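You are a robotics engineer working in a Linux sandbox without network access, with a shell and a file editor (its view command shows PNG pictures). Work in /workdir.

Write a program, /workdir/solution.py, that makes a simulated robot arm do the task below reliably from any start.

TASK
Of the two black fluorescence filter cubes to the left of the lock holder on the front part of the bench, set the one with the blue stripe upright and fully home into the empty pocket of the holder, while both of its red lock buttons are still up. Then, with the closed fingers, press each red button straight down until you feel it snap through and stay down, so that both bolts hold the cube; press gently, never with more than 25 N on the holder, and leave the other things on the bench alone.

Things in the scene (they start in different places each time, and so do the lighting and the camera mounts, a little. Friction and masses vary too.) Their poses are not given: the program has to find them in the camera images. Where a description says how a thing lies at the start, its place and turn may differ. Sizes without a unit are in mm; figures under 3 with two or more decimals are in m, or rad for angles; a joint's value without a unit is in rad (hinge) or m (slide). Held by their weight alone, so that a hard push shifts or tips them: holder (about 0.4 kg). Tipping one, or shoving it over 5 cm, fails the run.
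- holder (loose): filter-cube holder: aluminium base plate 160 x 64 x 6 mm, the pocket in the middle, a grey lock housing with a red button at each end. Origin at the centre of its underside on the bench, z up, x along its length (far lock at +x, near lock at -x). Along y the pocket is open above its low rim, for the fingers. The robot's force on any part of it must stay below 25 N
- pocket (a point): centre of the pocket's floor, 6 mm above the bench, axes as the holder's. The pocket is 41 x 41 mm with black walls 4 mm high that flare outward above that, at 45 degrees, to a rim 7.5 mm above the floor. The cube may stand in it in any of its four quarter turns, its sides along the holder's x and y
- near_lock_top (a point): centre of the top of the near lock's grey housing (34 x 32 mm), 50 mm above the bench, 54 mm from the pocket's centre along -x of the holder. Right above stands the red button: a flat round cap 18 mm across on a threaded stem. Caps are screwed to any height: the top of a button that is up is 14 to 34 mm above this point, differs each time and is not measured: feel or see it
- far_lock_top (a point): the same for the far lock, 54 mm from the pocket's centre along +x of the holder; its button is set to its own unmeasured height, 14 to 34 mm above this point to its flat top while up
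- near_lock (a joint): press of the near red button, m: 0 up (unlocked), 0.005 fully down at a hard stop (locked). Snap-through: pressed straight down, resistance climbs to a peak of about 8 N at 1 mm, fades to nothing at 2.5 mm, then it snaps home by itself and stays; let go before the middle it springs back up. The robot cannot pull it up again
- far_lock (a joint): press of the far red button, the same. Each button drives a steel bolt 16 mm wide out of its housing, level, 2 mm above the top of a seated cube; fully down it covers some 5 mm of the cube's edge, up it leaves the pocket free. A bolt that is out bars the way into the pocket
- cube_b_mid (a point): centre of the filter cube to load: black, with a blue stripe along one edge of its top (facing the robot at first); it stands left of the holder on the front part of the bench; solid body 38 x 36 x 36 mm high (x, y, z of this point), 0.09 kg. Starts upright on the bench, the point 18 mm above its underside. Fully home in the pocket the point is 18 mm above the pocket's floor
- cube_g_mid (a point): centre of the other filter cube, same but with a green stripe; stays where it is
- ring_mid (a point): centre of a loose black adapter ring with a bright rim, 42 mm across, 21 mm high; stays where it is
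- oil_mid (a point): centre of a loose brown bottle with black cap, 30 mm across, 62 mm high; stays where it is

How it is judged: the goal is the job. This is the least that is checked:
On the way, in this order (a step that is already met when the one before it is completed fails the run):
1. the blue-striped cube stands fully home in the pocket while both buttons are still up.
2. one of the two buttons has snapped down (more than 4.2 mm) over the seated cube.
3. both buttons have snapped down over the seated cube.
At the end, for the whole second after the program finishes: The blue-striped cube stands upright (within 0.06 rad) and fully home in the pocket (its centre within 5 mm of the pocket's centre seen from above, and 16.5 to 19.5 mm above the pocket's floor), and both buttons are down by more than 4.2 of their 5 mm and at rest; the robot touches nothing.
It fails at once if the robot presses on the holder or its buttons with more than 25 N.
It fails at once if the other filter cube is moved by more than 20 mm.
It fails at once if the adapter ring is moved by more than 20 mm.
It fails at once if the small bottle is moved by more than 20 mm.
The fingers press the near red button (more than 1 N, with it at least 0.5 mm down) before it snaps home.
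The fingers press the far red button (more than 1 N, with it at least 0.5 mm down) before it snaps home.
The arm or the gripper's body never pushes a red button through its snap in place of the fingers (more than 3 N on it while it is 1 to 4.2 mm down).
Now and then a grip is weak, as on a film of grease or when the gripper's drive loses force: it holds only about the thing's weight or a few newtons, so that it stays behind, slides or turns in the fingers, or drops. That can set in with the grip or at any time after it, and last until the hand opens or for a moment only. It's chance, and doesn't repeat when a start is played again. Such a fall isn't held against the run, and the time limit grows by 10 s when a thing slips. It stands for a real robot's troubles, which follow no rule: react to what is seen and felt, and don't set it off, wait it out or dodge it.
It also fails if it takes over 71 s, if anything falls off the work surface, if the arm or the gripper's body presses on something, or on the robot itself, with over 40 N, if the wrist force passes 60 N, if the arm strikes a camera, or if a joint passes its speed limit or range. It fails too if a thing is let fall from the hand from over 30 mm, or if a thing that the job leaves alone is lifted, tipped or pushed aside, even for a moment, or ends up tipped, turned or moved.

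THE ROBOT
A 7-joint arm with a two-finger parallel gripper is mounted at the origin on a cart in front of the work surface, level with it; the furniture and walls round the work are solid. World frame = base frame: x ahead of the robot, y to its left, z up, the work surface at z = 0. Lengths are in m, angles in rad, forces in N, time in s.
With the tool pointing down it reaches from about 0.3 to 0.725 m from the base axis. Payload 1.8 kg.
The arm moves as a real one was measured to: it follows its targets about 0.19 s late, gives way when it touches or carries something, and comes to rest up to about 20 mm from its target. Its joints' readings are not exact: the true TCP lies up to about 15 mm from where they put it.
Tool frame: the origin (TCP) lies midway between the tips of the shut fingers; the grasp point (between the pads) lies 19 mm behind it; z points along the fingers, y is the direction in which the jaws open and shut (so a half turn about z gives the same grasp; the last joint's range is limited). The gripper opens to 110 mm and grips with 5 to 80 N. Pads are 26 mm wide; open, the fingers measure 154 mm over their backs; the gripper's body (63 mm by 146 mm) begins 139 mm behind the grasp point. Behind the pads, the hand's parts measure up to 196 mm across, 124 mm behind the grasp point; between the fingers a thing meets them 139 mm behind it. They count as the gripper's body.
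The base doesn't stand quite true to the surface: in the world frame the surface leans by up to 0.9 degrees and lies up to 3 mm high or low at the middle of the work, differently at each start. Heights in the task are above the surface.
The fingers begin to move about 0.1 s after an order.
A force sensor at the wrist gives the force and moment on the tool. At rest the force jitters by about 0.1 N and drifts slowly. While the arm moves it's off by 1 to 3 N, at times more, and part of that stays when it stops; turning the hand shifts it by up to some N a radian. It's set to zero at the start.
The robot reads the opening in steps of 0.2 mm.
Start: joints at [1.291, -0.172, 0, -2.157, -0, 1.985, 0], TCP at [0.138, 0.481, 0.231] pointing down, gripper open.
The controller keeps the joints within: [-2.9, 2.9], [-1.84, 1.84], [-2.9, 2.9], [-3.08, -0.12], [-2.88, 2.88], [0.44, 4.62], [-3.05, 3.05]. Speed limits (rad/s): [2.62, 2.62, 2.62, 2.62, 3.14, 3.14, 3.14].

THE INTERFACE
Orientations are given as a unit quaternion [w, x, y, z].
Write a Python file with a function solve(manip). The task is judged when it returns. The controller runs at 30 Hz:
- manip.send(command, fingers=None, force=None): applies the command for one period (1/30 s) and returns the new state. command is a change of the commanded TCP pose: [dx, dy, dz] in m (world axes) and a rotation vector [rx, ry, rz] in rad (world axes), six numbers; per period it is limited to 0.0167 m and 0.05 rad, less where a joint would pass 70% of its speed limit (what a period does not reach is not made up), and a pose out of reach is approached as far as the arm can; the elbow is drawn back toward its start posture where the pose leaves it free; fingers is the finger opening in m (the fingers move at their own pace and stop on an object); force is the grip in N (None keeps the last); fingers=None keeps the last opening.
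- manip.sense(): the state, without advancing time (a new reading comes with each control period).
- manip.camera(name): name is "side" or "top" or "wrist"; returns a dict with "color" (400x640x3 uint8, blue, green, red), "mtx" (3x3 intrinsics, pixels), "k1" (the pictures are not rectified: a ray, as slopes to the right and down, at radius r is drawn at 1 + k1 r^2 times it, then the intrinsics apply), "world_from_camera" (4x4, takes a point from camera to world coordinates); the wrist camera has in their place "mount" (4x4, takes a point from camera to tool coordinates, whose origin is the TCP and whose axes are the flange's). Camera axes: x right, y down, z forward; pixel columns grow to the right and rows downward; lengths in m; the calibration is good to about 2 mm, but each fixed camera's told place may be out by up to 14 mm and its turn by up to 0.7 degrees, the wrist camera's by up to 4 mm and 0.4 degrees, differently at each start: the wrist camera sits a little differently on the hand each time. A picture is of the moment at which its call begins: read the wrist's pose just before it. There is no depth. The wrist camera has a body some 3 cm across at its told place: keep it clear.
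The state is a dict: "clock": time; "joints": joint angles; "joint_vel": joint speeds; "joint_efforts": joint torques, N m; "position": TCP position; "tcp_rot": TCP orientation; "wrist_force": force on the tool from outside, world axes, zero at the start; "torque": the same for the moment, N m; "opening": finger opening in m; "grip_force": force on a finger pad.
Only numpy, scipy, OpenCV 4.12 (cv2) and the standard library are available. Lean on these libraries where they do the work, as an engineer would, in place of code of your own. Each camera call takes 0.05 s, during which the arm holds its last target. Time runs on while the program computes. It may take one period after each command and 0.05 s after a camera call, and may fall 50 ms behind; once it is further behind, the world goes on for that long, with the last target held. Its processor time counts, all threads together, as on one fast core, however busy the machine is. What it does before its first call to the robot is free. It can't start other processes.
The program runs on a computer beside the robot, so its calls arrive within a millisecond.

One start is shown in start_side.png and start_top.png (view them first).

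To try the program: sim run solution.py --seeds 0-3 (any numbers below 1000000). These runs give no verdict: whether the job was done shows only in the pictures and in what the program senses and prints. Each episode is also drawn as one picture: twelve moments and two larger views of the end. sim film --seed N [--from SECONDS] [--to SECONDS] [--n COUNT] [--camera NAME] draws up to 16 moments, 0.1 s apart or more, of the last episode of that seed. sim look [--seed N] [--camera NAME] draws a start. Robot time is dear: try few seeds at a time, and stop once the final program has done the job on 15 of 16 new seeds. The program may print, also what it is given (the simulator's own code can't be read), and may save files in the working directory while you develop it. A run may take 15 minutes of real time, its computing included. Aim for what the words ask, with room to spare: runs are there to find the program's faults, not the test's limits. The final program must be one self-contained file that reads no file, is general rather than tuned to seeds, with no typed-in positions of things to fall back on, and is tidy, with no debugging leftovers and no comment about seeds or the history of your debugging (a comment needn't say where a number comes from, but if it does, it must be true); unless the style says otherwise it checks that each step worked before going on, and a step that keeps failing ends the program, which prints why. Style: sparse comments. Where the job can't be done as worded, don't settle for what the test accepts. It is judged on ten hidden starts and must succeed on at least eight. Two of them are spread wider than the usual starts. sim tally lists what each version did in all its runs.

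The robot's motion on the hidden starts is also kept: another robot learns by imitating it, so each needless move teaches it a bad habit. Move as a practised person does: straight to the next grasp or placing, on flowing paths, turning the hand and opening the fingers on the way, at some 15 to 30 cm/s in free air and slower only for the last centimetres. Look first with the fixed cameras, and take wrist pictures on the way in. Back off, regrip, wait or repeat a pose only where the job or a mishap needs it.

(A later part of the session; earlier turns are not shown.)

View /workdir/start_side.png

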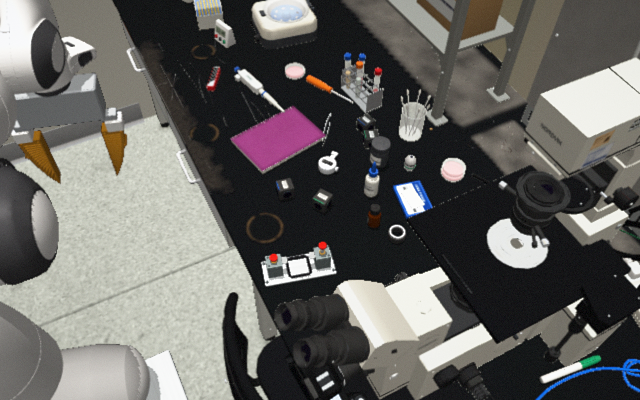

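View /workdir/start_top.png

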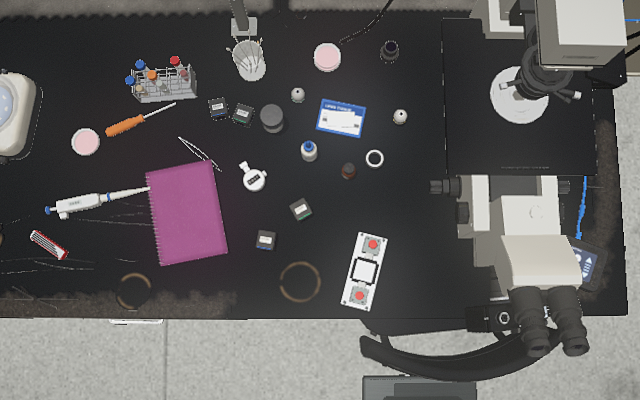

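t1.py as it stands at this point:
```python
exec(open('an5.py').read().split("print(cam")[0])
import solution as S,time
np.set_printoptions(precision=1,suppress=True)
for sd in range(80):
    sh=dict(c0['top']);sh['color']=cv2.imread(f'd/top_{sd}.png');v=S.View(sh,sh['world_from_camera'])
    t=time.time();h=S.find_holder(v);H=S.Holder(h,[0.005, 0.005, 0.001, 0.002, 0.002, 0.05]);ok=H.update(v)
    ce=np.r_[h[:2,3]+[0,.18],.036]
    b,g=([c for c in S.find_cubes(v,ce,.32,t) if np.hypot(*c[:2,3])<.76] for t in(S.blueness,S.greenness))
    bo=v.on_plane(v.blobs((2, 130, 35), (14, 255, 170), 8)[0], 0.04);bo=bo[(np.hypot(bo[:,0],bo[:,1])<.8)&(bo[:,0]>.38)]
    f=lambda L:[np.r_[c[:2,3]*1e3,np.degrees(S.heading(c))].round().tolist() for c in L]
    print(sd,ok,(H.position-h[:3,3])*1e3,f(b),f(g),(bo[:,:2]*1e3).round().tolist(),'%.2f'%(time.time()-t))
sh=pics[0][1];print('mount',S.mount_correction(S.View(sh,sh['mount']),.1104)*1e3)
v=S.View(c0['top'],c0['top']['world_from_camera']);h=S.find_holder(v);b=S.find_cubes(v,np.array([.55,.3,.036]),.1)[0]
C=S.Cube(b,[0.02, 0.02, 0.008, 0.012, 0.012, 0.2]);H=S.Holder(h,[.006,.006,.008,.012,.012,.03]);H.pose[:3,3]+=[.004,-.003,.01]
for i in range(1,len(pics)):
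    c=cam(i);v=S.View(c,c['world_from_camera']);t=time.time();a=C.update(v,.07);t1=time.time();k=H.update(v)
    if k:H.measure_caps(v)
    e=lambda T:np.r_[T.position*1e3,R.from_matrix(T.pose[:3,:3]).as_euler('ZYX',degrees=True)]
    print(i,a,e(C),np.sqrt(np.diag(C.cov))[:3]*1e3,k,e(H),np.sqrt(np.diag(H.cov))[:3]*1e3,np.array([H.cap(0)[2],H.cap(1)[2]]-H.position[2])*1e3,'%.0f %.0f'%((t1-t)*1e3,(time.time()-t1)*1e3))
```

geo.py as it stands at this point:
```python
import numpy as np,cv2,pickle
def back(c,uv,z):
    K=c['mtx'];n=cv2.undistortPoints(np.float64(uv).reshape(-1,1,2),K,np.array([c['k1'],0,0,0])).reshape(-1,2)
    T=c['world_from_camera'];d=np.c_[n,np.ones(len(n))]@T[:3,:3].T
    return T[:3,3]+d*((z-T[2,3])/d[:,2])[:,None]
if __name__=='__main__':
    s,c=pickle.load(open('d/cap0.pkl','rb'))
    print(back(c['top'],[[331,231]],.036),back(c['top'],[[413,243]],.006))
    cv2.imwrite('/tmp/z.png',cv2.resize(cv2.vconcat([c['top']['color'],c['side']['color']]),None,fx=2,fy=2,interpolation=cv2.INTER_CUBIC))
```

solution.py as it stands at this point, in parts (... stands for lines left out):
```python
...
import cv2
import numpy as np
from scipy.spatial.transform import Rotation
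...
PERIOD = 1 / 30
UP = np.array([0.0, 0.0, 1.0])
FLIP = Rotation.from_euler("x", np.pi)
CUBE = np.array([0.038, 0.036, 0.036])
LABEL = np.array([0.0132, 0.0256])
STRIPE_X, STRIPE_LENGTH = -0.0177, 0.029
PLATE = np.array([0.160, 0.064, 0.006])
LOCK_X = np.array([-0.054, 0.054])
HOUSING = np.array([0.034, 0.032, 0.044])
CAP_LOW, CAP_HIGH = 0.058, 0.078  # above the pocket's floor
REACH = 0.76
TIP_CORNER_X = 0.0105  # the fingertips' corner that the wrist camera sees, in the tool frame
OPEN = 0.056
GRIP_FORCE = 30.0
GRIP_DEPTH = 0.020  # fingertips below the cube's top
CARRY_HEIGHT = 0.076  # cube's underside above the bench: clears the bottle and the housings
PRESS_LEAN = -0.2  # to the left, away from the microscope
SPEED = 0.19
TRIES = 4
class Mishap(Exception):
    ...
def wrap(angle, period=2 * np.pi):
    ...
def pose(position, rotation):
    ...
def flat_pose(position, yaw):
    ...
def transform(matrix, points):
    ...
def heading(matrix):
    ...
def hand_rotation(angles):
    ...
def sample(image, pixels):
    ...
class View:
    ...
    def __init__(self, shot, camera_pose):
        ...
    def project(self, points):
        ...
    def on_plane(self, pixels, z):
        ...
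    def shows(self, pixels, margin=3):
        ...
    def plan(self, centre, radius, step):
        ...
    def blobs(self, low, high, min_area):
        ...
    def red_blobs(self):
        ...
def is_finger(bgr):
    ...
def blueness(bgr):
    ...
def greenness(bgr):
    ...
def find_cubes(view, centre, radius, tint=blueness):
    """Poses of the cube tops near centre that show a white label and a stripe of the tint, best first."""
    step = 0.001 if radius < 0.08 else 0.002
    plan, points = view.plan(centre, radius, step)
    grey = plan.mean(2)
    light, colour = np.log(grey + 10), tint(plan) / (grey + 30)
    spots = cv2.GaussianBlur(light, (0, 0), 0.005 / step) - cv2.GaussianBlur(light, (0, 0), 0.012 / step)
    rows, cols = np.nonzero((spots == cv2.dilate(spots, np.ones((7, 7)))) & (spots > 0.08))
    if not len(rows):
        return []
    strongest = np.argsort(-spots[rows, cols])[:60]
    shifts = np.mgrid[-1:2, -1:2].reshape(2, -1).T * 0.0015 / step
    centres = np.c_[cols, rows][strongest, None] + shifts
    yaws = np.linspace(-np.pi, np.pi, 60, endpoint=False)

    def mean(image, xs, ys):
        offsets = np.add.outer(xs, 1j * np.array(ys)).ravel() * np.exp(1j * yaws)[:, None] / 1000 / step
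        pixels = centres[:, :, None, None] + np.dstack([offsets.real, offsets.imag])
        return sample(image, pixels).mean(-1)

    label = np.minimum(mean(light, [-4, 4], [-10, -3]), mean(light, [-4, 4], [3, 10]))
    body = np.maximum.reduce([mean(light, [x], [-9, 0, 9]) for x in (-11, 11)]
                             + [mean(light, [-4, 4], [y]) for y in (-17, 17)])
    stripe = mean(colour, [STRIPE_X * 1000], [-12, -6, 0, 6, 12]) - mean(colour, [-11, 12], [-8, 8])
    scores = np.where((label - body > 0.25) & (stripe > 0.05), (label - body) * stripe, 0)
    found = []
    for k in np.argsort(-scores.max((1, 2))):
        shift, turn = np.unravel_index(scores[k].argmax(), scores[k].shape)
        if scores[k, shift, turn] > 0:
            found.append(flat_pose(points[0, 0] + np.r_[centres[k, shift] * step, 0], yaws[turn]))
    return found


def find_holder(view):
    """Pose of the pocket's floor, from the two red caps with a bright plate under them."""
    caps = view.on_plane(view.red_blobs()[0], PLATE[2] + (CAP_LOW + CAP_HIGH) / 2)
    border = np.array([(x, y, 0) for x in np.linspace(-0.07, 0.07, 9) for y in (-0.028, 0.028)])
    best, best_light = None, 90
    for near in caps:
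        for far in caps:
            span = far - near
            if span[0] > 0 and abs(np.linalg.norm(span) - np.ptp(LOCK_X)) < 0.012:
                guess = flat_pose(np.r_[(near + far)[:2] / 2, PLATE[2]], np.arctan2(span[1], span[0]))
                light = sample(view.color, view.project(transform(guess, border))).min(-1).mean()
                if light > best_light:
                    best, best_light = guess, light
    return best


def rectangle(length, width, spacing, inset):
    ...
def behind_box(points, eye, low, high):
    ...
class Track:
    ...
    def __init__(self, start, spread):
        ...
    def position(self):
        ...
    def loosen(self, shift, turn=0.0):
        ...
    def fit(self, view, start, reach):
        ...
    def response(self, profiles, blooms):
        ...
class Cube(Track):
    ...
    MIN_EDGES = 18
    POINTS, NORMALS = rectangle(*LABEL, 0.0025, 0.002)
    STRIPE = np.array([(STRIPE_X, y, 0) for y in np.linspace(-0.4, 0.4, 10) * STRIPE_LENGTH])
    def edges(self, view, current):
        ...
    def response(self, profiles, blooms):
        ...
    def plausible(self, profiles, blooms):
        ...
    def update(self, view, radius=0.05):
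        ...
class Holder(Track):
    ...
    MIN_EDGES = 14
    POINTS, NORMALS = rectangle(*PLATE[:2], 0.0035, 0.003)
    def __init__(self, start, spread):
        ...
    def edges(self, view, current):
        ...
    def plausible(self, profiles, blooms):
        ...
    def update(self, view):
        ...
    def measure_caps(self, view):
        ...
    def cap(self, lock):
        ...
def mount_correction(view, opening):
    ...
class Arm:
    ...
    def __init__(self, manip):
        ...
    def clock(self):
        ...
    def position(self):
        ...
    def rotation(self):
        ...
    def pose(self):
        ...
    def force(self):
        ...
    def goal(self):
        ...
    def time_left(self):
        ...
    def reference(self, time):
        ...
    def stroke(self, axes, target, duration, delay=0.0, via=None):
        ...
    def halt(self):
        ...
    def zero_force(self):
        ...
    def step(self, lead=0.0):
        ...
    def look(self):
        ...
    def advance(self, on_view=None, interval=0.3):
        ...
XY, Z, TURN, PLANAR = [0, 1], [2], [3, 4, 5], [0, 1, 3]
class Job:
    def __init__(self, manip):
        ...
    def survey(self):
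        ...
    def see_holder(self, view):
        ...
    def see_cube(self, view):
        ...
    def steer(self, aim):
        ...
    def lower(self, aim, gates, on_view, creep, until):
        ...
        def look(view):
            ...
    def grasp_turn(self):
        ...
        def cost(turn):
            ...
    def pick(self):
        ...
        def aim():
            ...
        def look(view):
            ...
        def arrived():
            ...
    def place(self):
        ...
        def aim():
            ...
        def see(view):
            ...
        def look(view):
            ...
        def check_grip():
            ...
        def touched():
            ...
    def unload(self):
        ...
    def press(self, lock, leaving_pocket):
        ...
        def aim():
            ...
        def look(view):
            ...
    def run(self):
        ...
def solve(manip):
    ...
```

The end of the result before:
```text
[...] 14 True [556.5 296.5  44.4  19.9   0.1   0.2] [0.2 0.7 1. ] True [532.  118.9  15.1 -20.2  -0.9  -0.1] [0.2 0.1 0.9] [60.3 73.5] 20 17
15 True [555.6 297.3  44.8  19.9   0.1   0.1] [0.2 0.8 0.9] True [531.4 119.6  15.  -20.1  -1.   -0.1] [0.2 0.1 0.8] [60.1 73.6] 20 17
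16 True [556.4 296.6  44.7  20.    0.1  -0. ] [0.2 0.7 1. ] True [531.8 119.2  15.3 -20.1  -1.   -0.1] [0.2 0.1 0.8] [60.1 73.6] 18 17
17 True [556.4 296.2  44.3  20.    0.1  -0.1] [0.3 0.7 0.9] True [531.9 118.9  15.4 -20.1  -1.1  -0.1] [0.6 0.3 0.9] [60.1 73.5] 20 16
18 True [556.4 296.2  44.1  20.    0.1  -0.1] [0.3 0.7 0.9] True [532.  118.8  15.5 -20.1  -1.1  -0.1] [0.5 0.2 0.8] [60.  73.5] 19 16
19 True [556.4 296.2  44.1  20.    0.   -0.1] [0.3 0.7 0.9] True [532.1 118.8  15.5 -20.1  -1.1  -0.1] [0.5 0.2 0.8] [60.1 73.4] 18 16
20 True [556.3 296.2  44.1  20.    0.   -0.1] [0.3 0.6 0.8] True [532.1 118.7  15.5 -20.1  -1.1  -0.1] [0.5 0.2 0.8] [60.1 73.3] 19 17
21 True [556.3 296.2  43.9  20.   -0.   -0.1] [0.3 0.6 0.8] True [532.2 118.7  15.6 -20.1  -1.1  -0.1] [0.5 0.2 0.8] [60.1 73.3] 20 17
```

```bash
cd /workdir; cat > t2.py <<'E'
exec(open('an5.py').read().split("print(cam")[0])
import solution as S
L=[(0,554,296),(0,463,398),(0,682,229),(2,631,290),(2,485,410),(11,431,342),(11,563,338),(32,449,439),(32,613,369),(33,490,440),(50,574,422),(50,470,355),(57,553,424),(57,581,330),(65,535,348),(65,590,415),(56,544,381),(56,474,359),(1,553,282),(1,522,408),(43,498,434),(43,452,353),(54,565,324),(54,615,389)]
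o=[]
for sd,x,y in L:
    sh=dict(c0['top']);sh['color']=cv2.imread(f'd/top_{sd}.png');v=S.View(sh,sh['world_from_camera'])
    u,w=v.project(np.array([x/1e3,y/1e3,.036])).round().astype(int);o.append(cv2.resize(sh['color'][w-18:w+18,u-18:u+18],None,fx=8,fy=8,interpolation=cv2.INTER_NEAREST))
cv2.imwrite('/tmp/z.png',cv2.vconcat([cv2.hconcat(o[i*6:i*6+6]) for i in range(4)]))
E
python3 t2.py
```

View /tmp/z.png

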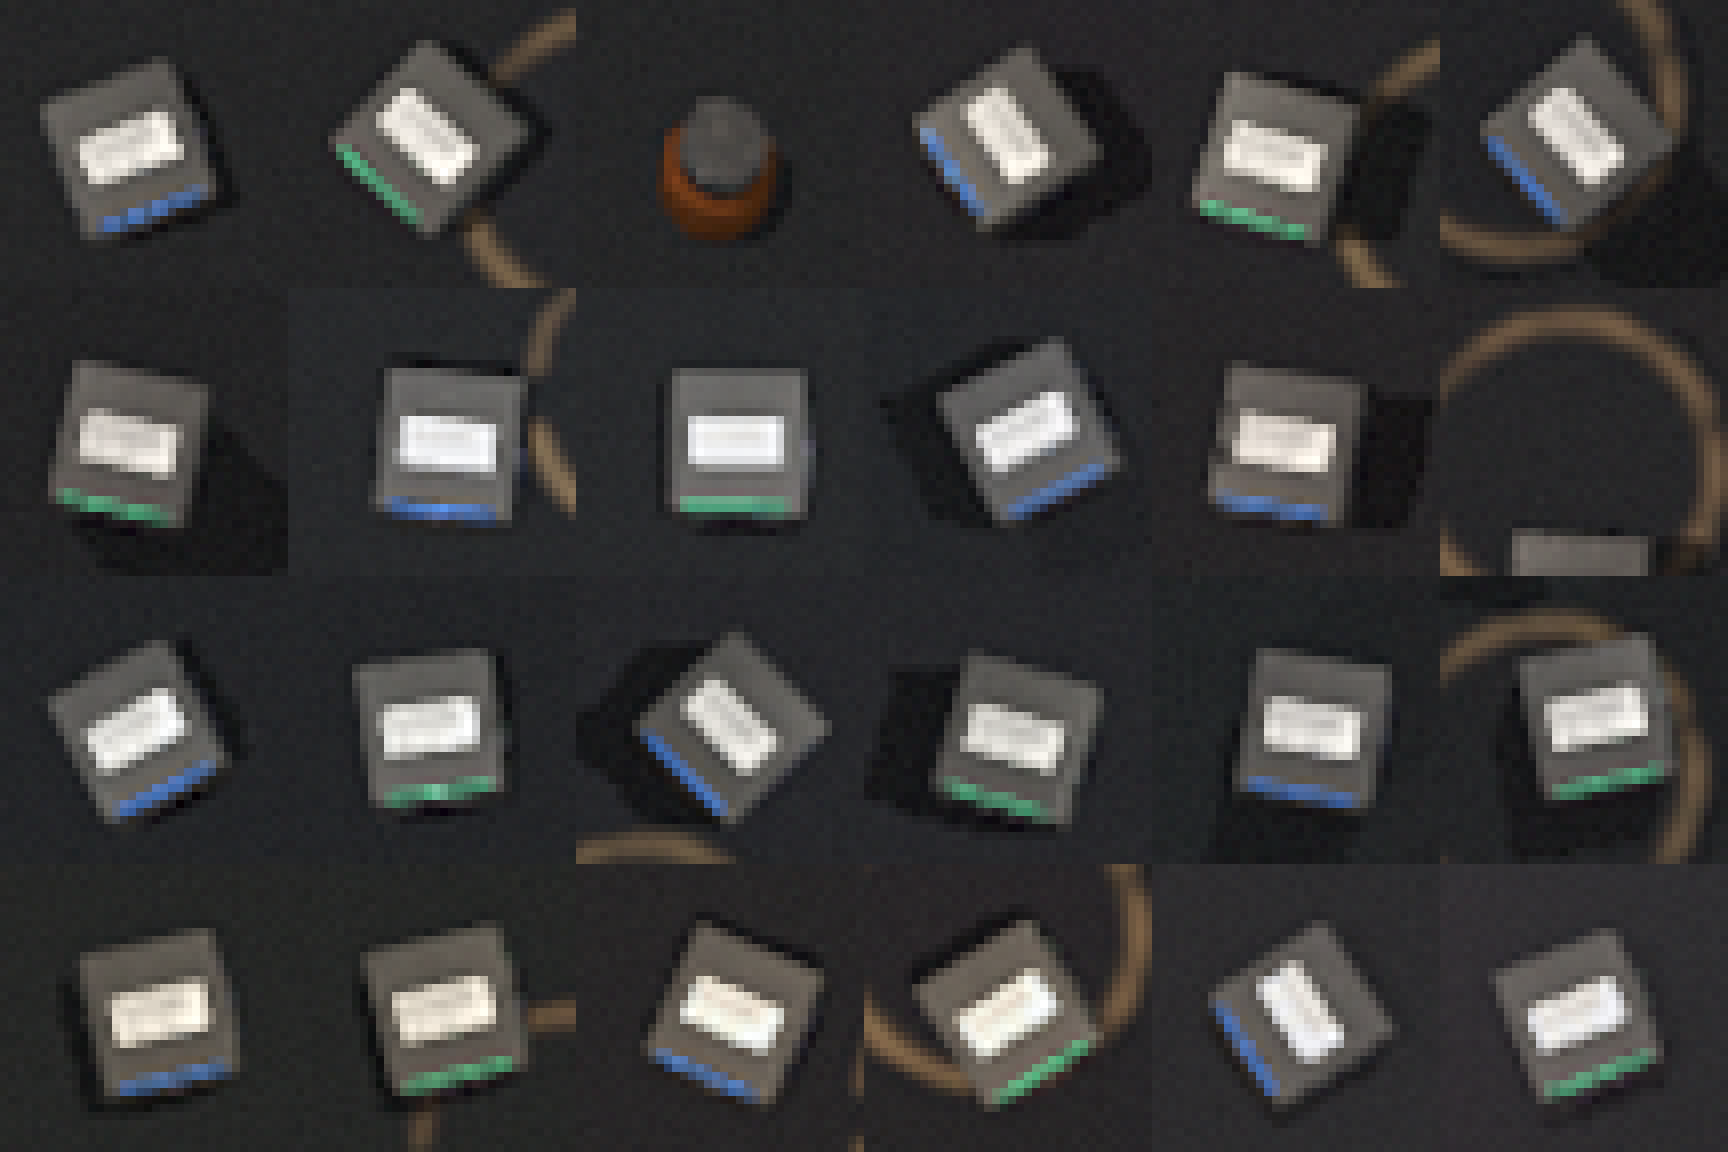

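```bash
cd /workdir; python3 - <<'E'
s=open('solution.py').read()
a=s.index("    light, colour = np.log");b=s.index("    found = []\n")
s=s[:a]+'''    light, colour = np.log(grey + 10), np.maximum(tint(plan), 0) / (grey + 30)
    spots = cv2.GaussianBlur(light, (0, 0), 0.005 / step) - cv2.GaussianBlur(light, (0, 0), 0.012 / step)
    near_colour = cv2.dilate(cv2.blur(colour, (3, 3)), np.ones((round(0.044 / step),) * 2)) > 0.1
    rows, cols = np.nonzero((spots == cv2.dilate(spots, np.ones((7, 7)))) & (spots > 0.08) & near_colour)
    if not len(rows):
        return []
    shifts = np.mgrid[-1:2, -1:2].reshape(2, -1).T * 0.0015 / step
    centres = np.c_[cols, rows][:, None] + shifts
    yaws = np.linspace(-np.pi, np.pi, 72, endpoint=False)

    def mean(image, xs, ys):
        offsets = np.add.outer(xs, 1j * np.array(ys)).ravel() * np.exp(1j * yaws)[:, None] / 1000 / step
        pixels = centres[:, :, None, None] + np.dstack([offsets.real, offsets.imag])
        return sample(image, pixels).mean(-1)

    label = np.array([mean(light, [x], [y, y / 2]) for x in (-5, 5) for y in (-11, 11)])
    body = np.array([mean(light, [x], [-11, 0, 11]) for x in (-9, 9)] + [mean(light, [-5, 5], [y]) for y in (-16, 16)])
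    stripe = np.minimum(*(mean(colour, [STRIPE_X * 1000], [y, y / 2]) for y in (-11, 11)))
    stripe -= mean(colour, [-10, 12], [-8, 8])
    scores = np.where((label.min(0) - body.max(0) > 0.15) & (stripe > 0.08),
                      (label.mean(0) - body.mean(0)) * np.sqrt(np.abs(stripe)), 0)
'''+s[b:]
open('solution.py','w').write(s)
E
python3 t1.py | head -84
cat > rec.py <<'E'

import pickle as _pk, time as _t, traceback as _tb
_solve = solve
class _Rec:
    def __init__(s,m): s.m=m;s.log=[];s.pics=[];s.job=None
    def sense(s): return s.m.sense()
    def send(s,c,fingers=None,force=None):
        st=s.m.send(c,fingers=fingers,force=force);a=s.job.arm
        s.log.append((st,a.reference(st['clock']-.19),a.trim.copy(),a.force_zero.copy(),fingers));return st
    def camera(s,n):
        st=s.m.sense();c=s.m.camera(n);s.pics.append((n,st,c));return c
def solve(m):
    np.set_printoptions(precision=1,suppress=True,linewidth=200)
    r=_Rec(m);i0=Job.__init__
    def init(self,mm): r.job=self;i0(self,mm);print('mount',self.arm.mount_shift*1e3,'lean %.2f'%self.lean,'cube',self.cube.position*1e3,'holder',self.holder.position*1e3)
    Job.__init__=init
    f0=Track.fit;fits=[]
    def fit(self,v,*a):
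        ok=f0(self,v,*a);fits.append((len(r.pics)-1,type(self).__name__,ok,self.pose.copy(),self.cov.copy()));return ok
    Track.fit=fit
    try:_solve(r)
    except Exception: print(_tb.format_exc())
    finally:
        name='/workdir/d/r%d.pkl'%(r.pics[0][2]['mtx'][0,2]*1000%1000);print(name)
        _pk.dump((r.log,r.pics,fits),open(name,'wb'))
E
cat > go.sh <<'E'
cat solution.py rec.py > dev.py; sim run dev.py --seeds $1
E
cat > show.py <<'E'
import pickle,sys,numpy as np
import solution as S
from scipy.spatial.transform import Rotation as R
np.set_printoptions(precision=1,suppress=True,linewidth=220,formatter={'float':lambda x:'%6.1f'%x})
log,pics,fits=pickle.load(open('d/r%s.pkl'%sys.argv[1],'rb'));a,b,n=map(float,sys.argv[2:5]);out=[]
for st,ref,trim,f0,fg in log[::int(n)]:
    out.append((st['clock'],'%s e%s r%s trim%s F%s op %.1f g %.0f'%(st['position']*1e3,(st['position']-ref[:3])*1e3,np.degrees((R.from_quat(st['tcp_rot'],scalar_first=True)*S.hand_rotation(ref[3:]).inv()).as_rotvec()),trim[:3]*1e3,st['wrist_force']-f0,st['opening']*1e3,st['grip_force'])))
if len(sys.argv)<6:
  for i,k,ok,P,C in fits: out.append((pics[i][1]['clock'],'      pic %d %s %s %s %s sd%s'%(i,k,ok,P[:3,3]*1e3,R.from_matrix(P[:3,:3]).as_euler('ZYX',degrees=True),np.sqrt(np.diag(C))[:3]*1e3)))
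for t,l in sorted(out,key=lambda x:x[0]):
    if a<=t<=b:print('%5.2f'%t,l)
E
```

```text
0 True [0.1 0.4 0.1] [] [] [[667.0, 232.0]] 0.11
1 True [1.8 0.1 0.2] [[552.0, 282.0, 0.0]] [] [[673.0, 249.0]] 0.11
2 True [ 0.   1.  -0.1] [[631.0, 290.0, -65.0]] [] [[696.0, 262.0]] 0.10
3 True [ 1.2 -0.4 -0. ] [[499.0, 413.0, -15.0]] [[477.0, 478.0, 10.0]] [[698.0, 338.0]] 0.11
4 True [-0.9  0.9  0.1] [] [[434.0, 389.0, 10.0]] [[672.0, 295.0]] 0.10
5 True [-1.4  0.2 -0.1] [[551.0, 458.0, -50.0]] [[592.0, 396.0, -5.0], [592.0, 391.0, -5.0]] [[688.0, 327.0]] 0.11
6 True [ 1.6 -0.8 -0. ] [[464.0, 377.0, 5.0]] [[626.0, 354.0, 45.0]] [[686.0, 280.0]] 0.10
7 True [1.4 2.1 0.2] [] [[510.0, 411.0, -15.0]] [[713.0, 355.0]] 0.10
8 True [-0.4 -0.  -0. ] [[458.0, 400.0, -10.0], [458.0, 405.0, -10.0]] [] [[694.0, 281.0]] 0.10
9 True [-1.2  0.6 -0.1] [[604.0, 317.0, 15.0]] [[544.0, 376.0, -35.0]] [[725.0, 241.0]] 0.11
10 True [ 0.4  0.8 -0.2] [[514.0, 342.0, 25.0]] [[463.0, 401.0, -15.0]] [[695.0, 307.0]] 0.10
11 True [-1.1  0.4  0. ] [] [] [[704.0, 279.0]] 0.11
12 True [-0.4  1.2 -0.2] [[542.0, 477.0, -10.0], [541.0, 472.0, -15.0]] [[508.0, 393.0, 5.0]] [[722.0, 298.0]] 0.10
13 True [ 0.6 -0.5  0.1] [[561.0, 366.0, -40.0]] [[474.0, 396.0, 20.0]] [[717.0, 304.0]] 0.10
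14 True [-2.2 -0.5  0.1] [[568.0, 438.0, 30.0]] [[538.0, 359.0, -20.0]] [[703.0, 313.0]] 0.10
15 True [-0.5 -0.7  0.1] [] [[566.0, 376.0, 10.0]] [[693.0, 253.0]] 0.11
16 True [ 0.4 -0.9 -0. ] [[555.0, 430.0, 35.0]] [[491.0, 366.0, 25.0]] [[674.0, 326.0]] 0.10
17 True [1.4 0.5 0.1] [] [[552.0, 397.0, 0.0]] [[628.0, 339.0]] 0.10
18 True [-1.7 -0.6 -0.1] [[523.0, 378.0, -10.0]] [[621.0, 362.0, 15.0]] [[714.0, 293.0]] 0.10
19 True [-0.  -0.6 -0.1] [[576.0, 362.0, 5.0]] [[572.0, 427.0, 20.0]] [[670.0, 316.0]] 0.11
20 True [0.7 1.2 0. ] [[423.0, 467.0, 30.0]] [[576.0, 393.0, -30.0]] [[726.0, 279.0]] 0.10
21 True [ 0.3  0.  -0.1] [[494.0, 401.0, -45.0]] [[571.0, 363.0, -5.0]] [[660.0, 289.0]] 0.11
22 True [ 1.3 -0.9 -0.1] [[468.0, 469.0, 30.0]] [[588.0, 407.0, -35.0], [590.0, 412.0, -40.0]] [[661.0, 303.0]] 0.10
23 True [ 0.1  2.  -0.2] [] [] [[738.0, 282.0]] 0.10
24 True [ 1.6 -0.1  0.1] [[507.0, 373.0, -30.0]] [] [[592.0, 337.0]] 0.10
25 True [ 0.6  1.9 -0.1] [[479.0, 327.0, 15.0]] [[484.0, 403.0, 5.0]] [[721.0, 292.0]] 0.11
26 True [-1.7 -0.3 -0.1] [[423.0, 413.0, -30.0]] [[580.0, 346.0, -25.0]] [[714.0, 299.0]] 0.10
27 True [ 1.2 -0.1 -0.2] [[580.0, 384.0, 0.0]] [] [[721.0, 285.0]] 0.10
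28 True [0.2 0.2 0. ] [[550.0, 329.0, 25.0]] [[448.0, 419.0, 15.0]] [[690.0, 297.0]] 0.10
29 True [-0.7 -0.5 -0.1] [[576.0, 292.0, -35.0]] [[447.0, 347.0, 0.0]] [[653.0, 246.0]] 0.10
30 True [ 0.1 -0.6 -0.1] [[441.0, 352.0, -45.0]] [[570.0, 416.0, 5.0]] [[714.0, 271.0]] 0.10
31 True [-0.1  1.  -0.1] [[526.0, 422.0, -5.0]] [] [[701.0, 260.0]] 0.10
32 True [ 0.8  0.7 -0. ] [[449.0, 439.0, 5.0]] [] [[648.0, 314.0]] 0.10
33 True [-0.8 -1.4 -0. ] [[490.0, 440.0, 30.0]] [[497.0, 362.0, -35.0]] [[668.0, 263.0]] 0.11
34 True [ 1.7 -0.3  0.1] [[571.0, 414.0, 5.0]] [[595.0, 351.0, 20.0]] [[714.0, 277.0]] 0.10
35 True [ 0.1  0.2 -0. ] [] [[621.0, 399.0, -30.0]] [[688.0, 317.0]] 0.10
36 True [-1.  -1.1  0. ] [[545.0, 266.0, 5.0]] [[451.0, 367.0, 10.0]] [[665.0, 221.0]] 0.10
37 True [ 0.3  1.4 -0.1] [[451.0, 432.0, -35.0]] [[479.0, 348.0, -10.0]] [[670.0, 308.0]] 0.10
38 True [-1.  -0.2  0.2] [[525.0, 305.0, -20.0]] [[592.0, 375.0, -35.0]] [[703.0, 269.0]] 0.10
39 True [ 0.8 -1.2 -0. ] [[558.0, 385.0, -40.0]] [[638.0, 352.0, 20.0]] [[738.0, 298.0]] 0.10
40 True [-1.1 -1.1  0.1] [[444.0, 333.0, -10.0]] [[566.0, 349.0, -40.0]] [[713.0, 289.0]] 0.10
41 True [-1.3  0.8 -0. ] [[565.0, 304.0, -20.0]] [[588.0, 407.0, 40.0]] [[683.0, 261.0]] 0.10
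42 True [-2.   0.1 -0. ] [[445.0, 301.0, 25.0]] [[417.0, 414.0, 20.0]] [[670.0, 218.0]] 0.10
43 True [ 1.2  1.3 -0. ] [[498.0, 434.0, -25.0]] [[452.0, 353.0, 30.0]] [[735.0, 311.0]] 0.11
44 True [ 1.1 -0.3  0. ] [[540.0, 413.0, 15.0]] [] [[696.0, 302.0]] 0.10
45 True [-0.6  0.2 -0. ] [] [[549.0, 387.0, 15.0]] [[685.0, 273.0]] 0.11
46 True [ 0.1 -0.2  0.1] [[497.0, 427.0, 20.0], [499.0, 422.0, 10.0]] [[547.0, 363.0, 5.0]] [[686.0, 319.0]] 0.10
47 True [ 1.3 -1.6  0.1] [[641.0, 359.0, 5.0]] [[497.0, 380.0, 35.0]] [[729.0, 305.0]] 0.11
48 True [-0.4  0.6 -0.1] [[459.0, 416.0, -15.0]] [] [[704.0, 292.0]] 0.11
49 True [ 0.4 -0.8 -0. ] [[477.0, 361.0, 25.0]] [[581.0, 461.0, 5.0]] [[654.0, 347.0]] 0.11
50 True [ 0.7  1.6 -0. ] [] [] [[717.0, 279.0]] 0.11
51 True [0.6 1.6 0. ] [] [[622.0, 360.0, 25.0]] [[683.0, 317.0]] 0.11
52 True [ 0.1  0.9 -0. ] [] [[424.0, 411.0, 15.0]] [[706.0, 312.0]] 0.10
53 True [ 1.8 -2.4  0. ] [[584.0, 422.0, -15.0]] [[608.0, 338.0, -35.0]] [[722.0, 264.0]] 0.11
54 True [ 0.   0.7 -0.2] [[567.0, 325.0, -60.0]] [[617.0, 389.0, 15.0]] [[713.0, 303.0]] 0.10
55 True [-0.1  1.6  0.1] [[436.0, 395.0, 25.0]] [[590.0, 370.0, 10.0]] [[715.0, 331.0]] 0.11
56 True [ 0.5  0.6 -0.2] [[544.0, 381.0, -5.0], [544.0, 376.0, -15.0]] [[474.0, 359.0, 15.0]] [[572.0, 311.0]] 0.10
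57 True [-2.5 -0.2  0. ] [] [[581.0, 330.0, 0.0]] [[671.0, 293.0]] 0.10
58 True [ 1.3  0.5 -0. ] [[490.0, 271.0, -40.0]] [[615.0, 426.0, -35.0]] [[675.0, 193.0]] 0.10
59 True [-0.8  2.3 -0.1] [[482.0, 478.0, 60.0]] [] [[590.0, 430.0]] 0.11
60 True [ 1.1 -1.1  0.2] [] [[508.0, 391.0, -45.0]] [[692.0, 240.0]] 0.10
61 True [-0.1  0.9  0.1] [[531.0, 272.0, 10.0]] [[593.0, 372.0, 20.0]] [[708.0, 241.0]] 0.10
62 True [-0.9 -0.5  0. ] [] [[616.0, 347.0, -55.0]] [[690.0, 290.0]] 0.10
63 True [ 0.1 -0.2 -0.1] [[638.0, 324.0, -45.0]] [[455.0, 315.0, -5.0], [456.0, 310.0, -10.0]] [[634.0, 252.0]] 0.11
64 True [-0.4 -0.2 -0. ] [[567.0, 231.0, 5.0]] [[579.0, 329.0, 20.0]] [[699.0, 288.0]] 0.10
65 True [ 0.7  0.4 -0.1] [[535.0, 348.0, -45.0]] [] [[687.0, 287.0]] 0.10
66 True [ 0.1 -0.  -0.2] [[534.0, 325.0, -15.0]] [[613.0, 397.0, -10.0]] [[677.0, 261.0]] 0.10
67 True [ 0.8 -2.1 -0.1] [[472.0, 285.0, -15.0]] [] [[664.0, 252.0]] 0.10
68 True [-0.  -0.3 -0.2] [[470.0, 284.0, -20.0]] [[441.0, 424.0, 5.0]] [[575.0, 245.0]] 0.11
69 True [-0.  -0.6 -0.1] [[507.0, 410.0, 15.0]] [[432.0, 447.0, 30.0]] [[686.0, 317.0]] 0.13
70 True [-0.3  1.9 -0.1] [[636.0, 403.0, -30.0]] [[492.0, 363.0, -10.0]] [[694.0, 279.0]] 0.11
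71 True [ 0.4 -0.6 -0.1] [[549.0, 457.0, -20.0]] [[643.0, 342.0, -5.0]] [] 0.12
72 True [ 0.5  1.3 -0. ] [[556.0, 345.0, -40.0]] [[452.0, 385.0, -10.0]] [[677.0, 287.0]] 0.11
73 True [-0.1  0.2 -0.1] [[434.0, 460.0, -40.0]] [] [[663.0, 364.0]] 0.11
74 True [-1.2 -0.8  0.2] [] [[631.0, 415.0, 50.0]] [[651.0, 342.0]] 0.12
75 True [-0.4  1.3 -0.2] [[585.0, 356.0, 5.0]] [[465.0, 420.0, 30.0]] [[685.0, 314.0]] 0.12
76 True [1.8 0.7 0.1] [[467.0, 469.0, 40.0]] [[593.0, 398.0, -35.0]] [[690.0, 307.0]] 0.11
77 True [ 1.5 -0.6 -0.1] [] [] [[694.0, 279.0]] 0.13
78 True [ 0.4 -0.1  0.1] [[555.0, 350.0, 5.0]] [[468.0, 426.0, -30.0]] [[669.0, 272.0]] 0.11
79 True [-1.9 -0.2  0.1] [] [[457.0, 372.0, 25.0]] [[687.0, 302.0]] 0.11
mount [-0.3  0.9  0. ]
1 False [554.  297.5  36.   15.    0.    0. ] [20. 20.  8.] True [529.3 120.   13.1 -20.6  -0.    0. ] [3.4 3.9 4.2] [60.8 78. ] 9 18
2 True [558.1 294.6  45.2  19.4  -0.2   0.1] [3.3 2.5 4.3] True [529.2 119.7  13.2 -20.6  -0.    0. ] [2.6 3.7 3.9] [61.1 78. ] 20 19
3 True [556.1 296.3  46.9  19.7  -0.2   0.2] [0.9 1.  2.6] True [530.3 121.   15.6 -20.4  -0.4   0.2] [1.4 2.8 3.1] [61.  71.8] 19 18
Exception ignored on flushing sys.stdout:
BrokenPipeError: [Errno 32] Broken pipe
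```

```bash
cd /workdir; python3 - <<'E'
s=open('solution.py').read()
a=s.index('    step = 0.001 if radius');b=s.index("def find_holder")
s=s[:a]+'''    step = 0.001 if radius < 0.08 else 0.0015
    plan, points = view.plan(centre, radius, step)
    colour = cv2.GaussianBlur(tint(plan) / (plan.mean(2) + 30), (0, 0), 0.001 / step)
    colour -= cv2.morphologyEx(np.maximum(colour, 0), cv2.MORPH_OPEN, np.ones((round(0.012 / step),) * 2))
    count, labels, stats, _ = cv2.connectedComponentsWithStats(np.uint8(colour > 0.09))

    def brightness(top, xs, ys):
        spots = transform(top, [(x / 1000, y / 1000, 0) for x in xs for y in ys])
        return sample(view.color, view.project(spots)).mean() + 10

    found = []
    for k in range(1, count):
        if not 30e-6 < stats[k, 4] * step ** 2 < 300e-6:
            continue
        stripe, weights = points[labels == k], colour[labels == k]
        spread, axes = np.linalg.eigh(np.cov(stripe[:, :2].T, aweights=weights))
        width, length = np.sqrt(12 * np.abs(spread))
        if width > 0.009 or not 0.6 < length / STRIPE_LENGTH < 1.3:
            continue
        for x, y in (axes[:, 0], -axes[:, 0]):
            top = flat_pose(np.average(stripe, 0, weights) - STRIPE_X * np.array([x, y, 0]), np.arctan2(y, x))
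            label = np.array([brightness(top, [-4, 4], ys) for ys in ([-9, -4], [4, 9])])
            body = np.array([brightness(top, [end], [-9, 0, 9]) for end in (-11, 12)])
            if label.min() > 1.15 * body.max() and label.mean() > 1.4 * body.mean():
                found.append((label.mean() / body.mean() * weights.sum(), top))
    return [top for _, top in sorted(found, key=lambda item: -item[0])]


'''+s[b:]
open('solution.py','w').write(s)
E
python3 t1.py | cut -c1-150
```

```text
0 True [0.1 0.4 0.1] [[553.0, 300.0, 19.0]] [[466.0, 402.0, -43.0]] [[667.0, 232.0]] 0.19
1 True [1.8 0.1 0.2] [[552.0, 280.0, 12.0]] [[522.0, 405.0, 14.0]] [[673.0, 249.0]] 0.16
2 True [ 0.   1.  -0.1] [[633.0, 291.0, -57.0]] [[484.0, 417.0, -15.0]] [[696.0, 262.0]] 0.15
3 True [ 1.2 -0.4 -0. ] [[498.0, 412.0, -16.0]] [[477.0, 480.0, 11.0]] [[698.0, 338.0]] 0.16
4 True [-0.9  0.9  0.1] [[583.0, 422.0, 0.0]] [[433.0, 392.0, 12.0]] [[672.0, 295.0]] 0.15
5 True [-1.4  0.2 -0.1] [[550.0, 458.0, -51.0]] [[593.0, 394.0, -3.0]] [[688.0, 327.0]] 0.15
6 True [ 1.6 -0.8 -0. ] [[465.0, 376.0, 2.0]] [[627.0, 352.0, 37.0]] [[686.0, 280.0]] 0.15
7 True [1.4 2.1 0.2] [[642.0, 403.0, 21.0]] [[509.0, 408.0, -14.0]] [[713.0, 355.0]] 0.15
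8 True [-0.4 -0.  -0. ] [[459.0, 404.0, -5.0]] [[561.0, 399.0, -2.0]] [[694.0, 281.0]] 0.14
9 True [-1.2  0.6 -0.1] [[604.0, 316.0, 15.0]] [[545.0, 378.0, -34.0]] [[725.0, 241.0]] 0.15
10 True [ 0.4  0.8 -0.2] [[515.0, 342.0, 26.0]] [[463.0, 400.0, -18.0]] [[695.0, 307.0]] 0.14
11 True [-1.1  0.4  0. ] [[434.0, 345.0, -49.0]] [[562.0, 342.0, -12.0]] [[704.0, 279.0]] 0.14
12 True [-0.4  1.2 -0.2] [[541.0, 474.0, -13.0]] [[508.0, 390.0, 5.0]] [[722.0, 298.0]] 0.14
13 True [ 0.6 -0.5  0.1] [[563.0, 370.0, -32.0]] [[474.0, 398.0, 23.0]] [[717.0, 304.0]] 0.14
14 True [-2.2 -0.5  0.1] [[566.0, 440.0, 37.0]] [[537.0, 357.0, -29.0]] [[703.0, 313.0]] 0.15
15 True [-0.5 -0.7  0.1] [[501.0, 291.0, -3.0]] [[566.0, 374.0, 7.0]] [[693.0, 253.0]] 0.15
16 True [ 0.4 -0.9 -0. ] [[556.0, 429.0, 33.0]] [[492.0, 364.0, 26.0]] [[674.0, 326.0]] 0.13
17 True [1.4 0.5 0.1] [[437.0, 485.0, 22.0]] [[552.0, 393.0, 11.0]] [[628.0, 339.0]] 0.11
18 True [-1.7 -0.6 -0.1] [[523.0, 382.0, 1.0]] [[620.0, 364.0, 22.0]] [[714.0, 293.0]] 0.11
19 True [-0.  -0.6 -0.1] [[575.0, 362.0, 4.0]] [[572.0, 431.0, 11.0]] [[670.0, 316.0]] 0.11
20 True [0.7 1.2 0. ] [[424.0, 465.0, 27.0]] [[575.0, 391.0, -22.0]] [[726.0, 279.0]] 0.11
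21 True [ 0.3  0.  -0.1] [[494.0, 401.0, -45.0]] [[571.0, 361.0, -3.0]] [[660.0, 289.0]] 0.11
22 True [ 1.3 -0.9 -0.1] [[467.0, 472.0, 30.0]] [[590.0, 409.0, -31.0]] [[661.0, 303.0]] 0.10
23 True [ 0.1  2.  -0.2] [[505.0, 393.0, -28.0]] [[481.0, 476.0, -4.0]] [[738.0, 282.0]] 0.10
24 True [ 1.6 -0.1  0.1] [[508.0, 375.0, -26.0]] [[441.0, 428.0, 14.0]] [[592.0, 337.0]] 0.10
25 True [ 0.6  1.9 -0.1] [[478.0, 329.0, 16.0]] [[483.0, 407.0, 15.0]] [[721.0, 292.0]] 0.12
26 True [-1.7 -0.3 -0.1] [[423.0, 412.0, -29.0]] [[582.0, 348.0, -24.0]] [[714.0, 299.0]] 0.12
27 True [ 1.2 -0.1 -0.2] [[579.0, 380.0, -5.0]] [[477.0, 422.0, -5.0]] [[721.0, 285.0]] 0.11
28 True [0.2 0.2 0. ] [[550.0, 327.0, 26.0]] [[447.0, 416.0, 11.0]] [[690.0, 297.0]] 0.11
29 True [-0.7 -0.5 -0.1] [[578.0, 295.0, -26.0]] [[446.0, 345.0, -3.0]] [[653.0, 246.0]] 0.10
30 True [ 0.1 -0.6 -0.1] [[440.0, 351.0, -42.0]] [[570.0, 413.0, 2.0]] [[714.0, 271.0]] 0.11
31 True [-0.1  1.  -0.1] [[526.0, 420.0, -6.0]] [[497.0, 341.0, 28.0]] [[701.0, 260.0]] 0.11
32 True [ 0.8  0.7 -0. ] [[448.0, 436.0, -5.0]] [[612.0, 367.0, -1.0]] [[648.0, 314.0]] 0.14
33 True [-0.8 -1.4 -0. ] [[491.0, 437.0, 27.0]] [[496.0, 359.0, -28.0]] [[668.0, 263.0]] 0.14
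34 True [ 1.7 -0.3  0.1] [[572.0, 415.0, 2.0]] [[595.0, 349.0, 16.0]] [[714.0, 277.0]] 0.14
35 True [ 0.1  0.2 -0. ] [[567.0, 287.0, -1.0]] [[624.0, 401.0, -38.0]] [[688.0, 317.0]] 0.14
36 True [-1.  -1.1  0. ] [[546.0, 264.0, 3.0]] [[451.0, 369.0, 10.0]] [[665.0, 221.0]] 0.14
37 True [ 0.3  1.4 -0.1] [[452.0, 435.0, -36.0]] [[480.0, 348.0, -7.0]] [[670.0, 308.0]] 0.14
38 True [-1.  -0.2  0.2] [[525.0, 308.0, -16.0]] [[594.0, 378.0, -37.0]] [[703.0, 269.0]] 0.14
39 True [ 0.8 -1.2 -0. ] [[558.0, 383.0, -37.0]] [[637.0, 354.0, 23.0]] [[738.0, 298.0]] 0.15
40 True [-1.1 -1.1  0.1] [[444.0, 335.0, -8.0]] [[567.0, 353.0, -36.0]] [[713.0, 289.0]] 0.15
41 True [-1.3  0.8 -0. ] [[566.0, 306.0, -18.0]] [[588.0, 407.0, 37.0]] [[683.0, 261.0]] 0.15
42 True [-2.   0.1 -0. ] [[445.0, 304.0, 27.0]] [[417.0, 414.0, 20.0]] [[670.0, 218.0]] 0.14
43 True [ 1.2  1.3 -0. ] [[498.0, 433.0, -23.0]] [[451.0, 354.0, 32.0]] [[735.0, 311.0]] 0.15
44 True [ 1.1 -0.3  0. ] [[539.0, 416.0, 7.0]] [[458.0, 371.0, 1.0]] [[696.0, 302.0]] 0.15
45 True [-0.6  0.2 -0. ] [[442.0, 387.0, -15.0]] [[548.0, 389.0, 20.0]] [[685.0, 273.0]] 0.15
46 True [ 0.1 -0.2  0.1] [[497.0, 426.0, 20.0]] [[546.0, 361.0, 4.0], [511.0, 358.0, -176.0]] [[686.0, 319.0]] 0.14
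47 True [ 1.3 -1.6  0.1] [[641.0, 362.0, 16.0]] [[498.0, 379.0, 36.0]] [[729.0, 305.0]] 0.15
48 True [-0.4  0.6 -0.1] [[459.0, 415.0, -16.0]] [[613.0, 386.0, -34.0]] [[704.0, 292.0]] 0.14
49 True [ 0.4 -0.8 -0. ] [[477.0, 365.0, 19.0]] [[580.0, 464.0, 9.0]] [[654.0, 347.0]] 0.15
50 True [ 0.7  1.6 -0. ] [[573.0, 426.0, -9.0]] [[426.0, 357.0, -5.0]] [[717.0, 279.0]] 0.14
51 True [0.6 1.6 0. ] [[466.0, 398.0, 9.0]] [[621.0, 363.0, 18.0]] [[683.0, 317.0]] 0.15
52 True [ 0.1  0.9 -0. ] [[515.0, 432.0, -37.0]] [[424.0, 413.0, 8.0]] [[706.0, 312.0]] 0.14
53 True [ 1.8 -2.4  0. ] [[584.0, 425.0, -12.0]] [[609.0, 340.0, -31.0]] [[722.0, 264.0]] 0.15
54 True [ 0.   0.7 -0.2] [[565.0, 324.0, -58.0]] [[615.0, 392.0, 21.0]] [[713.0, 303.0]] 0.13
55 True [-0.1  1.6  0.1] [[436.0, 396.0, 27.0]] [[590.0, 367.0, 6.0]] [[715.0, 331.0]] 0.15
56 True [ 0.5  0.6 -0.2] [[544.0, 379.0, -9.0]] [[475.0, 357.0, 12.0]] [[572.0, 311.0]] 0.13
57 True [-2.5 -0.2  0. ] [[551.0, 428.0, 27.0]] [[580.0, 332.0, 8.0]] [[671.0, 293.0]] 0.14
58 True [ 1.3  0.5 -0. ] [[488.0, 269.0, -39.0]] [[616.0, 427.0, -31.0]] [[675.0, 193.0]] 0.14
59 True [-0.8  2.3 -0.1] [[480.0, 479.0, 61.0]] [[422.0, 539.0, 33.0]] [[590.0, 430.0]] 0.15
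60 True [ 1.1 -1.1  0.2] [[515.0, 304.0, 35.0]] [[509.0, 392.0, -44.0]] [[692.0, 240.0]] 0.14
61 True [-0.1  0.9  0.1] [[532.0, 276.0, 3.0]] [[594.0, 374.0, 21.0]] [[708.0, 241.0]] 0.13
62 True [-0.9 -0.5  0. ] [[455.0, 327.0, 30.0]] [[619.0, 349.0, -48.0]] [[690.0, 290.0]] 0.14
63 True [ 0.1 -0.2 -0.1] [[639.0, 325.0, -42.0]] [[455.0, 313.0, -3.0]] [[634.0, 252.0]] 0.15
64 True [-0.4 -0.2 -0. ] [[567.0, 230.0, -0.0]] [[579.0, 328.0, 19.0]] [[699.0, 288.0]] 0.14
65 True [ 0.7  0.4 -0.1] [[534.0, 346.0, -45.0]] [[586.0, 414.0, -15.0]] [[687.0, 287.0]] 0.14
66 True [ 0.1 -0.  -0.2] [[535.0, 328.0, -14.0]] [[614.0, 400.0, -15.0]] [[677.0, 261.0]] 0.14
67 True [ 0.8 -2.1 -0.1] [[472.0, 286.0, -12.0]] [[494.0, 369.0, -26.0]] [[664.0, 252.0]] 0.14
68 True [-0.  -0.3 -0.2] [[471.0, 285.0, -18.0]] [[440.0, 427.0, 12.0]] [[575.0, 245.0]] 0.13
69 True [-0.  -0.6 -0.1] [[508.0, 410.0, 17.0]] [[432.0, 448.0, 32.0]] [[686.0, 317.0]] 0.15
70 True [-0.3  1.9 -0.1] [[636.0, 406.0, -28.0]] [[492.0, 366.0, 1.0]] [[694.0, 279.0]] 0.14
71 True [ 0.4 -0.6 -0.1] [[550.0, 460.0, -18.0]] [[643.0, 340.0, -6.0]] [] 0.14
72 True [ 0.5  1.3 -0. ] [[555.0, 344.0, -38.0]] [[451.0, 383.0, -10.0]] [[677.0, 287.0]] 0.14
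73 True [-0.1  0.2 -0.1] [[435.0, 463.0, -36.0]] [[557.0, 405.0, -19.0]] [[663.0, 364.0]] 0.15
74 True [-1.2 -0.8  0.2] [[558.0, 403.0, 6.0]] [[633.0, 412.0, 47.0]] [[651.0, 342.0]] 0.14
75 True [-0.4  1.3 -0.2] [[586.0, 356.0, 8.0]] [[465.0, 420.0, 31.0]] [[685.0, 314.0]] 0.14
76 True [1.8 0.7 0.1] [[467.0, 469.0, 42.0]] [[595.0, 400.0, -30.0]] [[690.0, 307.0]] 0.13
77 True [ 1.5 -0.6 -0.1] [[484.0, 499.0, -17.0]] [[475.0, 358.0, 7.0]] [[694.0, 279.0]] 0.14
78 True [ 0.4 -0.1  0.1] [[555.0, 347.0, 3.0]] [[467.0, 423.0, -32.0]] [[669.0, 272.0]] 0.14
79 True [-1.9 -0.2  0.1] [[453.0, 508.0, 7.0]] [[458.0, 370.0, 19.0]] [[687.0, 302.0]] 0.15
mount [-0.3  0.9  0. ]
1 True [557.8 294.9  45.7  18.8  -0.3  -0. ] [4.7 3.2 4.9] True [529.3 120.   13.1 -20.6  -0.    0. ] [3.4 3.9 4.2] [60.8 78. ] 17 19
2 True [557.  295.5  46.6  19.2  -0.3   0. ] [2.6 2.  3.4] True [529.2 119.7  13.2 -20.6  -0.    0. ] [2.6 3.7 3.9] [61.1 78. ] 18 19
3 True [556.  296.4  47.2  19.5  -0.3   0.2] [0.9 1.  2.5] True [530.3 121.   15.6 -20.4  -0.4   0.2] [1.4 2.8 3.1] [61.  71.8] 17 18
4 True [555.4 296.5  47.   19.6  -0.3   0.3] [0.2 0.4 1.9] True [530.7 120.7  15.6 -20.4  -0.4   0.1] [0.5 2.4 2.9] [61.  72.3] 16 18
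5 True [555.4 296.8  47.   19.7  -0.1   0.4] [0.4 0.2 1.5] True [530.7 120.8  15.4 -20.4  -0.4   0.1] [0.4 2.1 2.6] [61.  72.6] 17 18
6 True [555.5 296.7  47.   19.7   0.    0.4] [0.3 0.2 1.3] True [530.8 120.8  15.4 -20.4  -0.4   0.1] [0.3 2.  2.6] [61.  72.8] 18 18
7 True [555.5 296.7  47.   19.7   0.1   0.4] [0.3 0.2 1.2] True [530.8 120.7  15.3 -20.4  -0.4   0.1] [0.3 2.  2.5] [60.9 73. ] 16 17
8 True [554.2 297.   45.9  19.8   0.1   0.5] [0.4 0.2 1.1] True [530.2 120.8  14.6 -20.4  -0.4   0.1] [0.4 2.1 2.3] [60.9 72.6] 18 19
9 True [555.  296.5  45.5  19.8   0.1   0.5] [0.3 0.2 1.2] True [530.8 120.3  14.5 -20.4  -0.4   0.1] [0.5 2.  2.3] [61.  72.7] 18 19
10 True [555.  296.4  45.1  19.8   0.1   0.5] [0.3 0.2 1.1] True [530.9 120.   14.3 -20.4  -0.4   0.1] [0.4 1.8 2.2] [61.  72.8] 16 18
11 True [556.  296.4  45.   19.8   0.1   0.4] [0.3 0.5 1.2] True [531.6 119.3  14.5 -20.4  -0.3   0. ] [0.3 0.5 1.3] [61.  72.9] 18 20
12 True [556.5 296.2  44.7  19.8   0.1   0.4] [0.3 0.8 1.2] True [531.9 119.   14.6 -20.3  -0.6  -0. ] [0.3 0.2 1.1] [60.8 73.1] 18 19
13 True [556.5 296.4  44.5  19.9   0.1   0.3] [0.2 0.7 1.1] True [531.9 118.9  14.9 -20.2  -0.8  -0.1] [0.2 0.1 1. ] [60.6 73.3] 17 18
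14 True [556.5 296.5  44.4  19.9   0.1   0.2] [0.2 0.7 1. ] True [532.  118.9  15.1 -20.2  -0.9  -0.1] [0.2 0.1 0.9] [60.3 73.5] 18 20
15 True [555.6 297.3  44.8  19.9   0.1   0.1] [0.2 0.8 0.9] True [531.4 119.6  15.  -20.1  -1.   -0.1] [0.2 0.1 0.8] [60.1 73.6] 18 19
16 True [556.4 296.6  44.7  19.9   0.1   0. ] [0.2 0.7 1. ] True [531.8 119.2  15.3 -20.1  -1.   -0.1] [0.2 0.1 0.8] [60.1 73.6] 17 17
17 True [556.4 296.2  44.3  20.    0.   -0. ] [0.3 0.7 0.9] True [531.9 118.9  15.4 -20.1  -1.1  -0.1] [0.6 0.3 0.9] [60.1 73.5] 18 19
18 True [556.4 296.2  44.1  20.    0.   -0.1] [0.3 0.7 0.9] True [532.  118.8  15.5 -20.1  -1.1  -0.1] [0.5 0.2 0.8] [60.  73.5] 18 18
19 True [556.4 296.2  44.1  19.9   0.   -0.1] [0.3 0.7 0.9] True [532.1 118.8  15.5 -20.1  -1.1  -0.1] [0.5 0.2 0.8] [60.1 73.4] 17 18
20 True [556.3 296.2  44.1  19.9  -0.   -0.1] [0.3 0.6 0.8] True [532.1 118.7  15.5 -20.1  -1.1  -0.1] [0.5 0.2 0.8] [60.1 73.3] 18 19
21 True [556.3 296.2  44.   19.9  -0.   -0.1] [0.3 0.6 0.8] True [532.2 118.7  15.6 -20.1  -1.1  -0.1] [0.5 0.2 0.8] [60.1 73.3] 20 19
```

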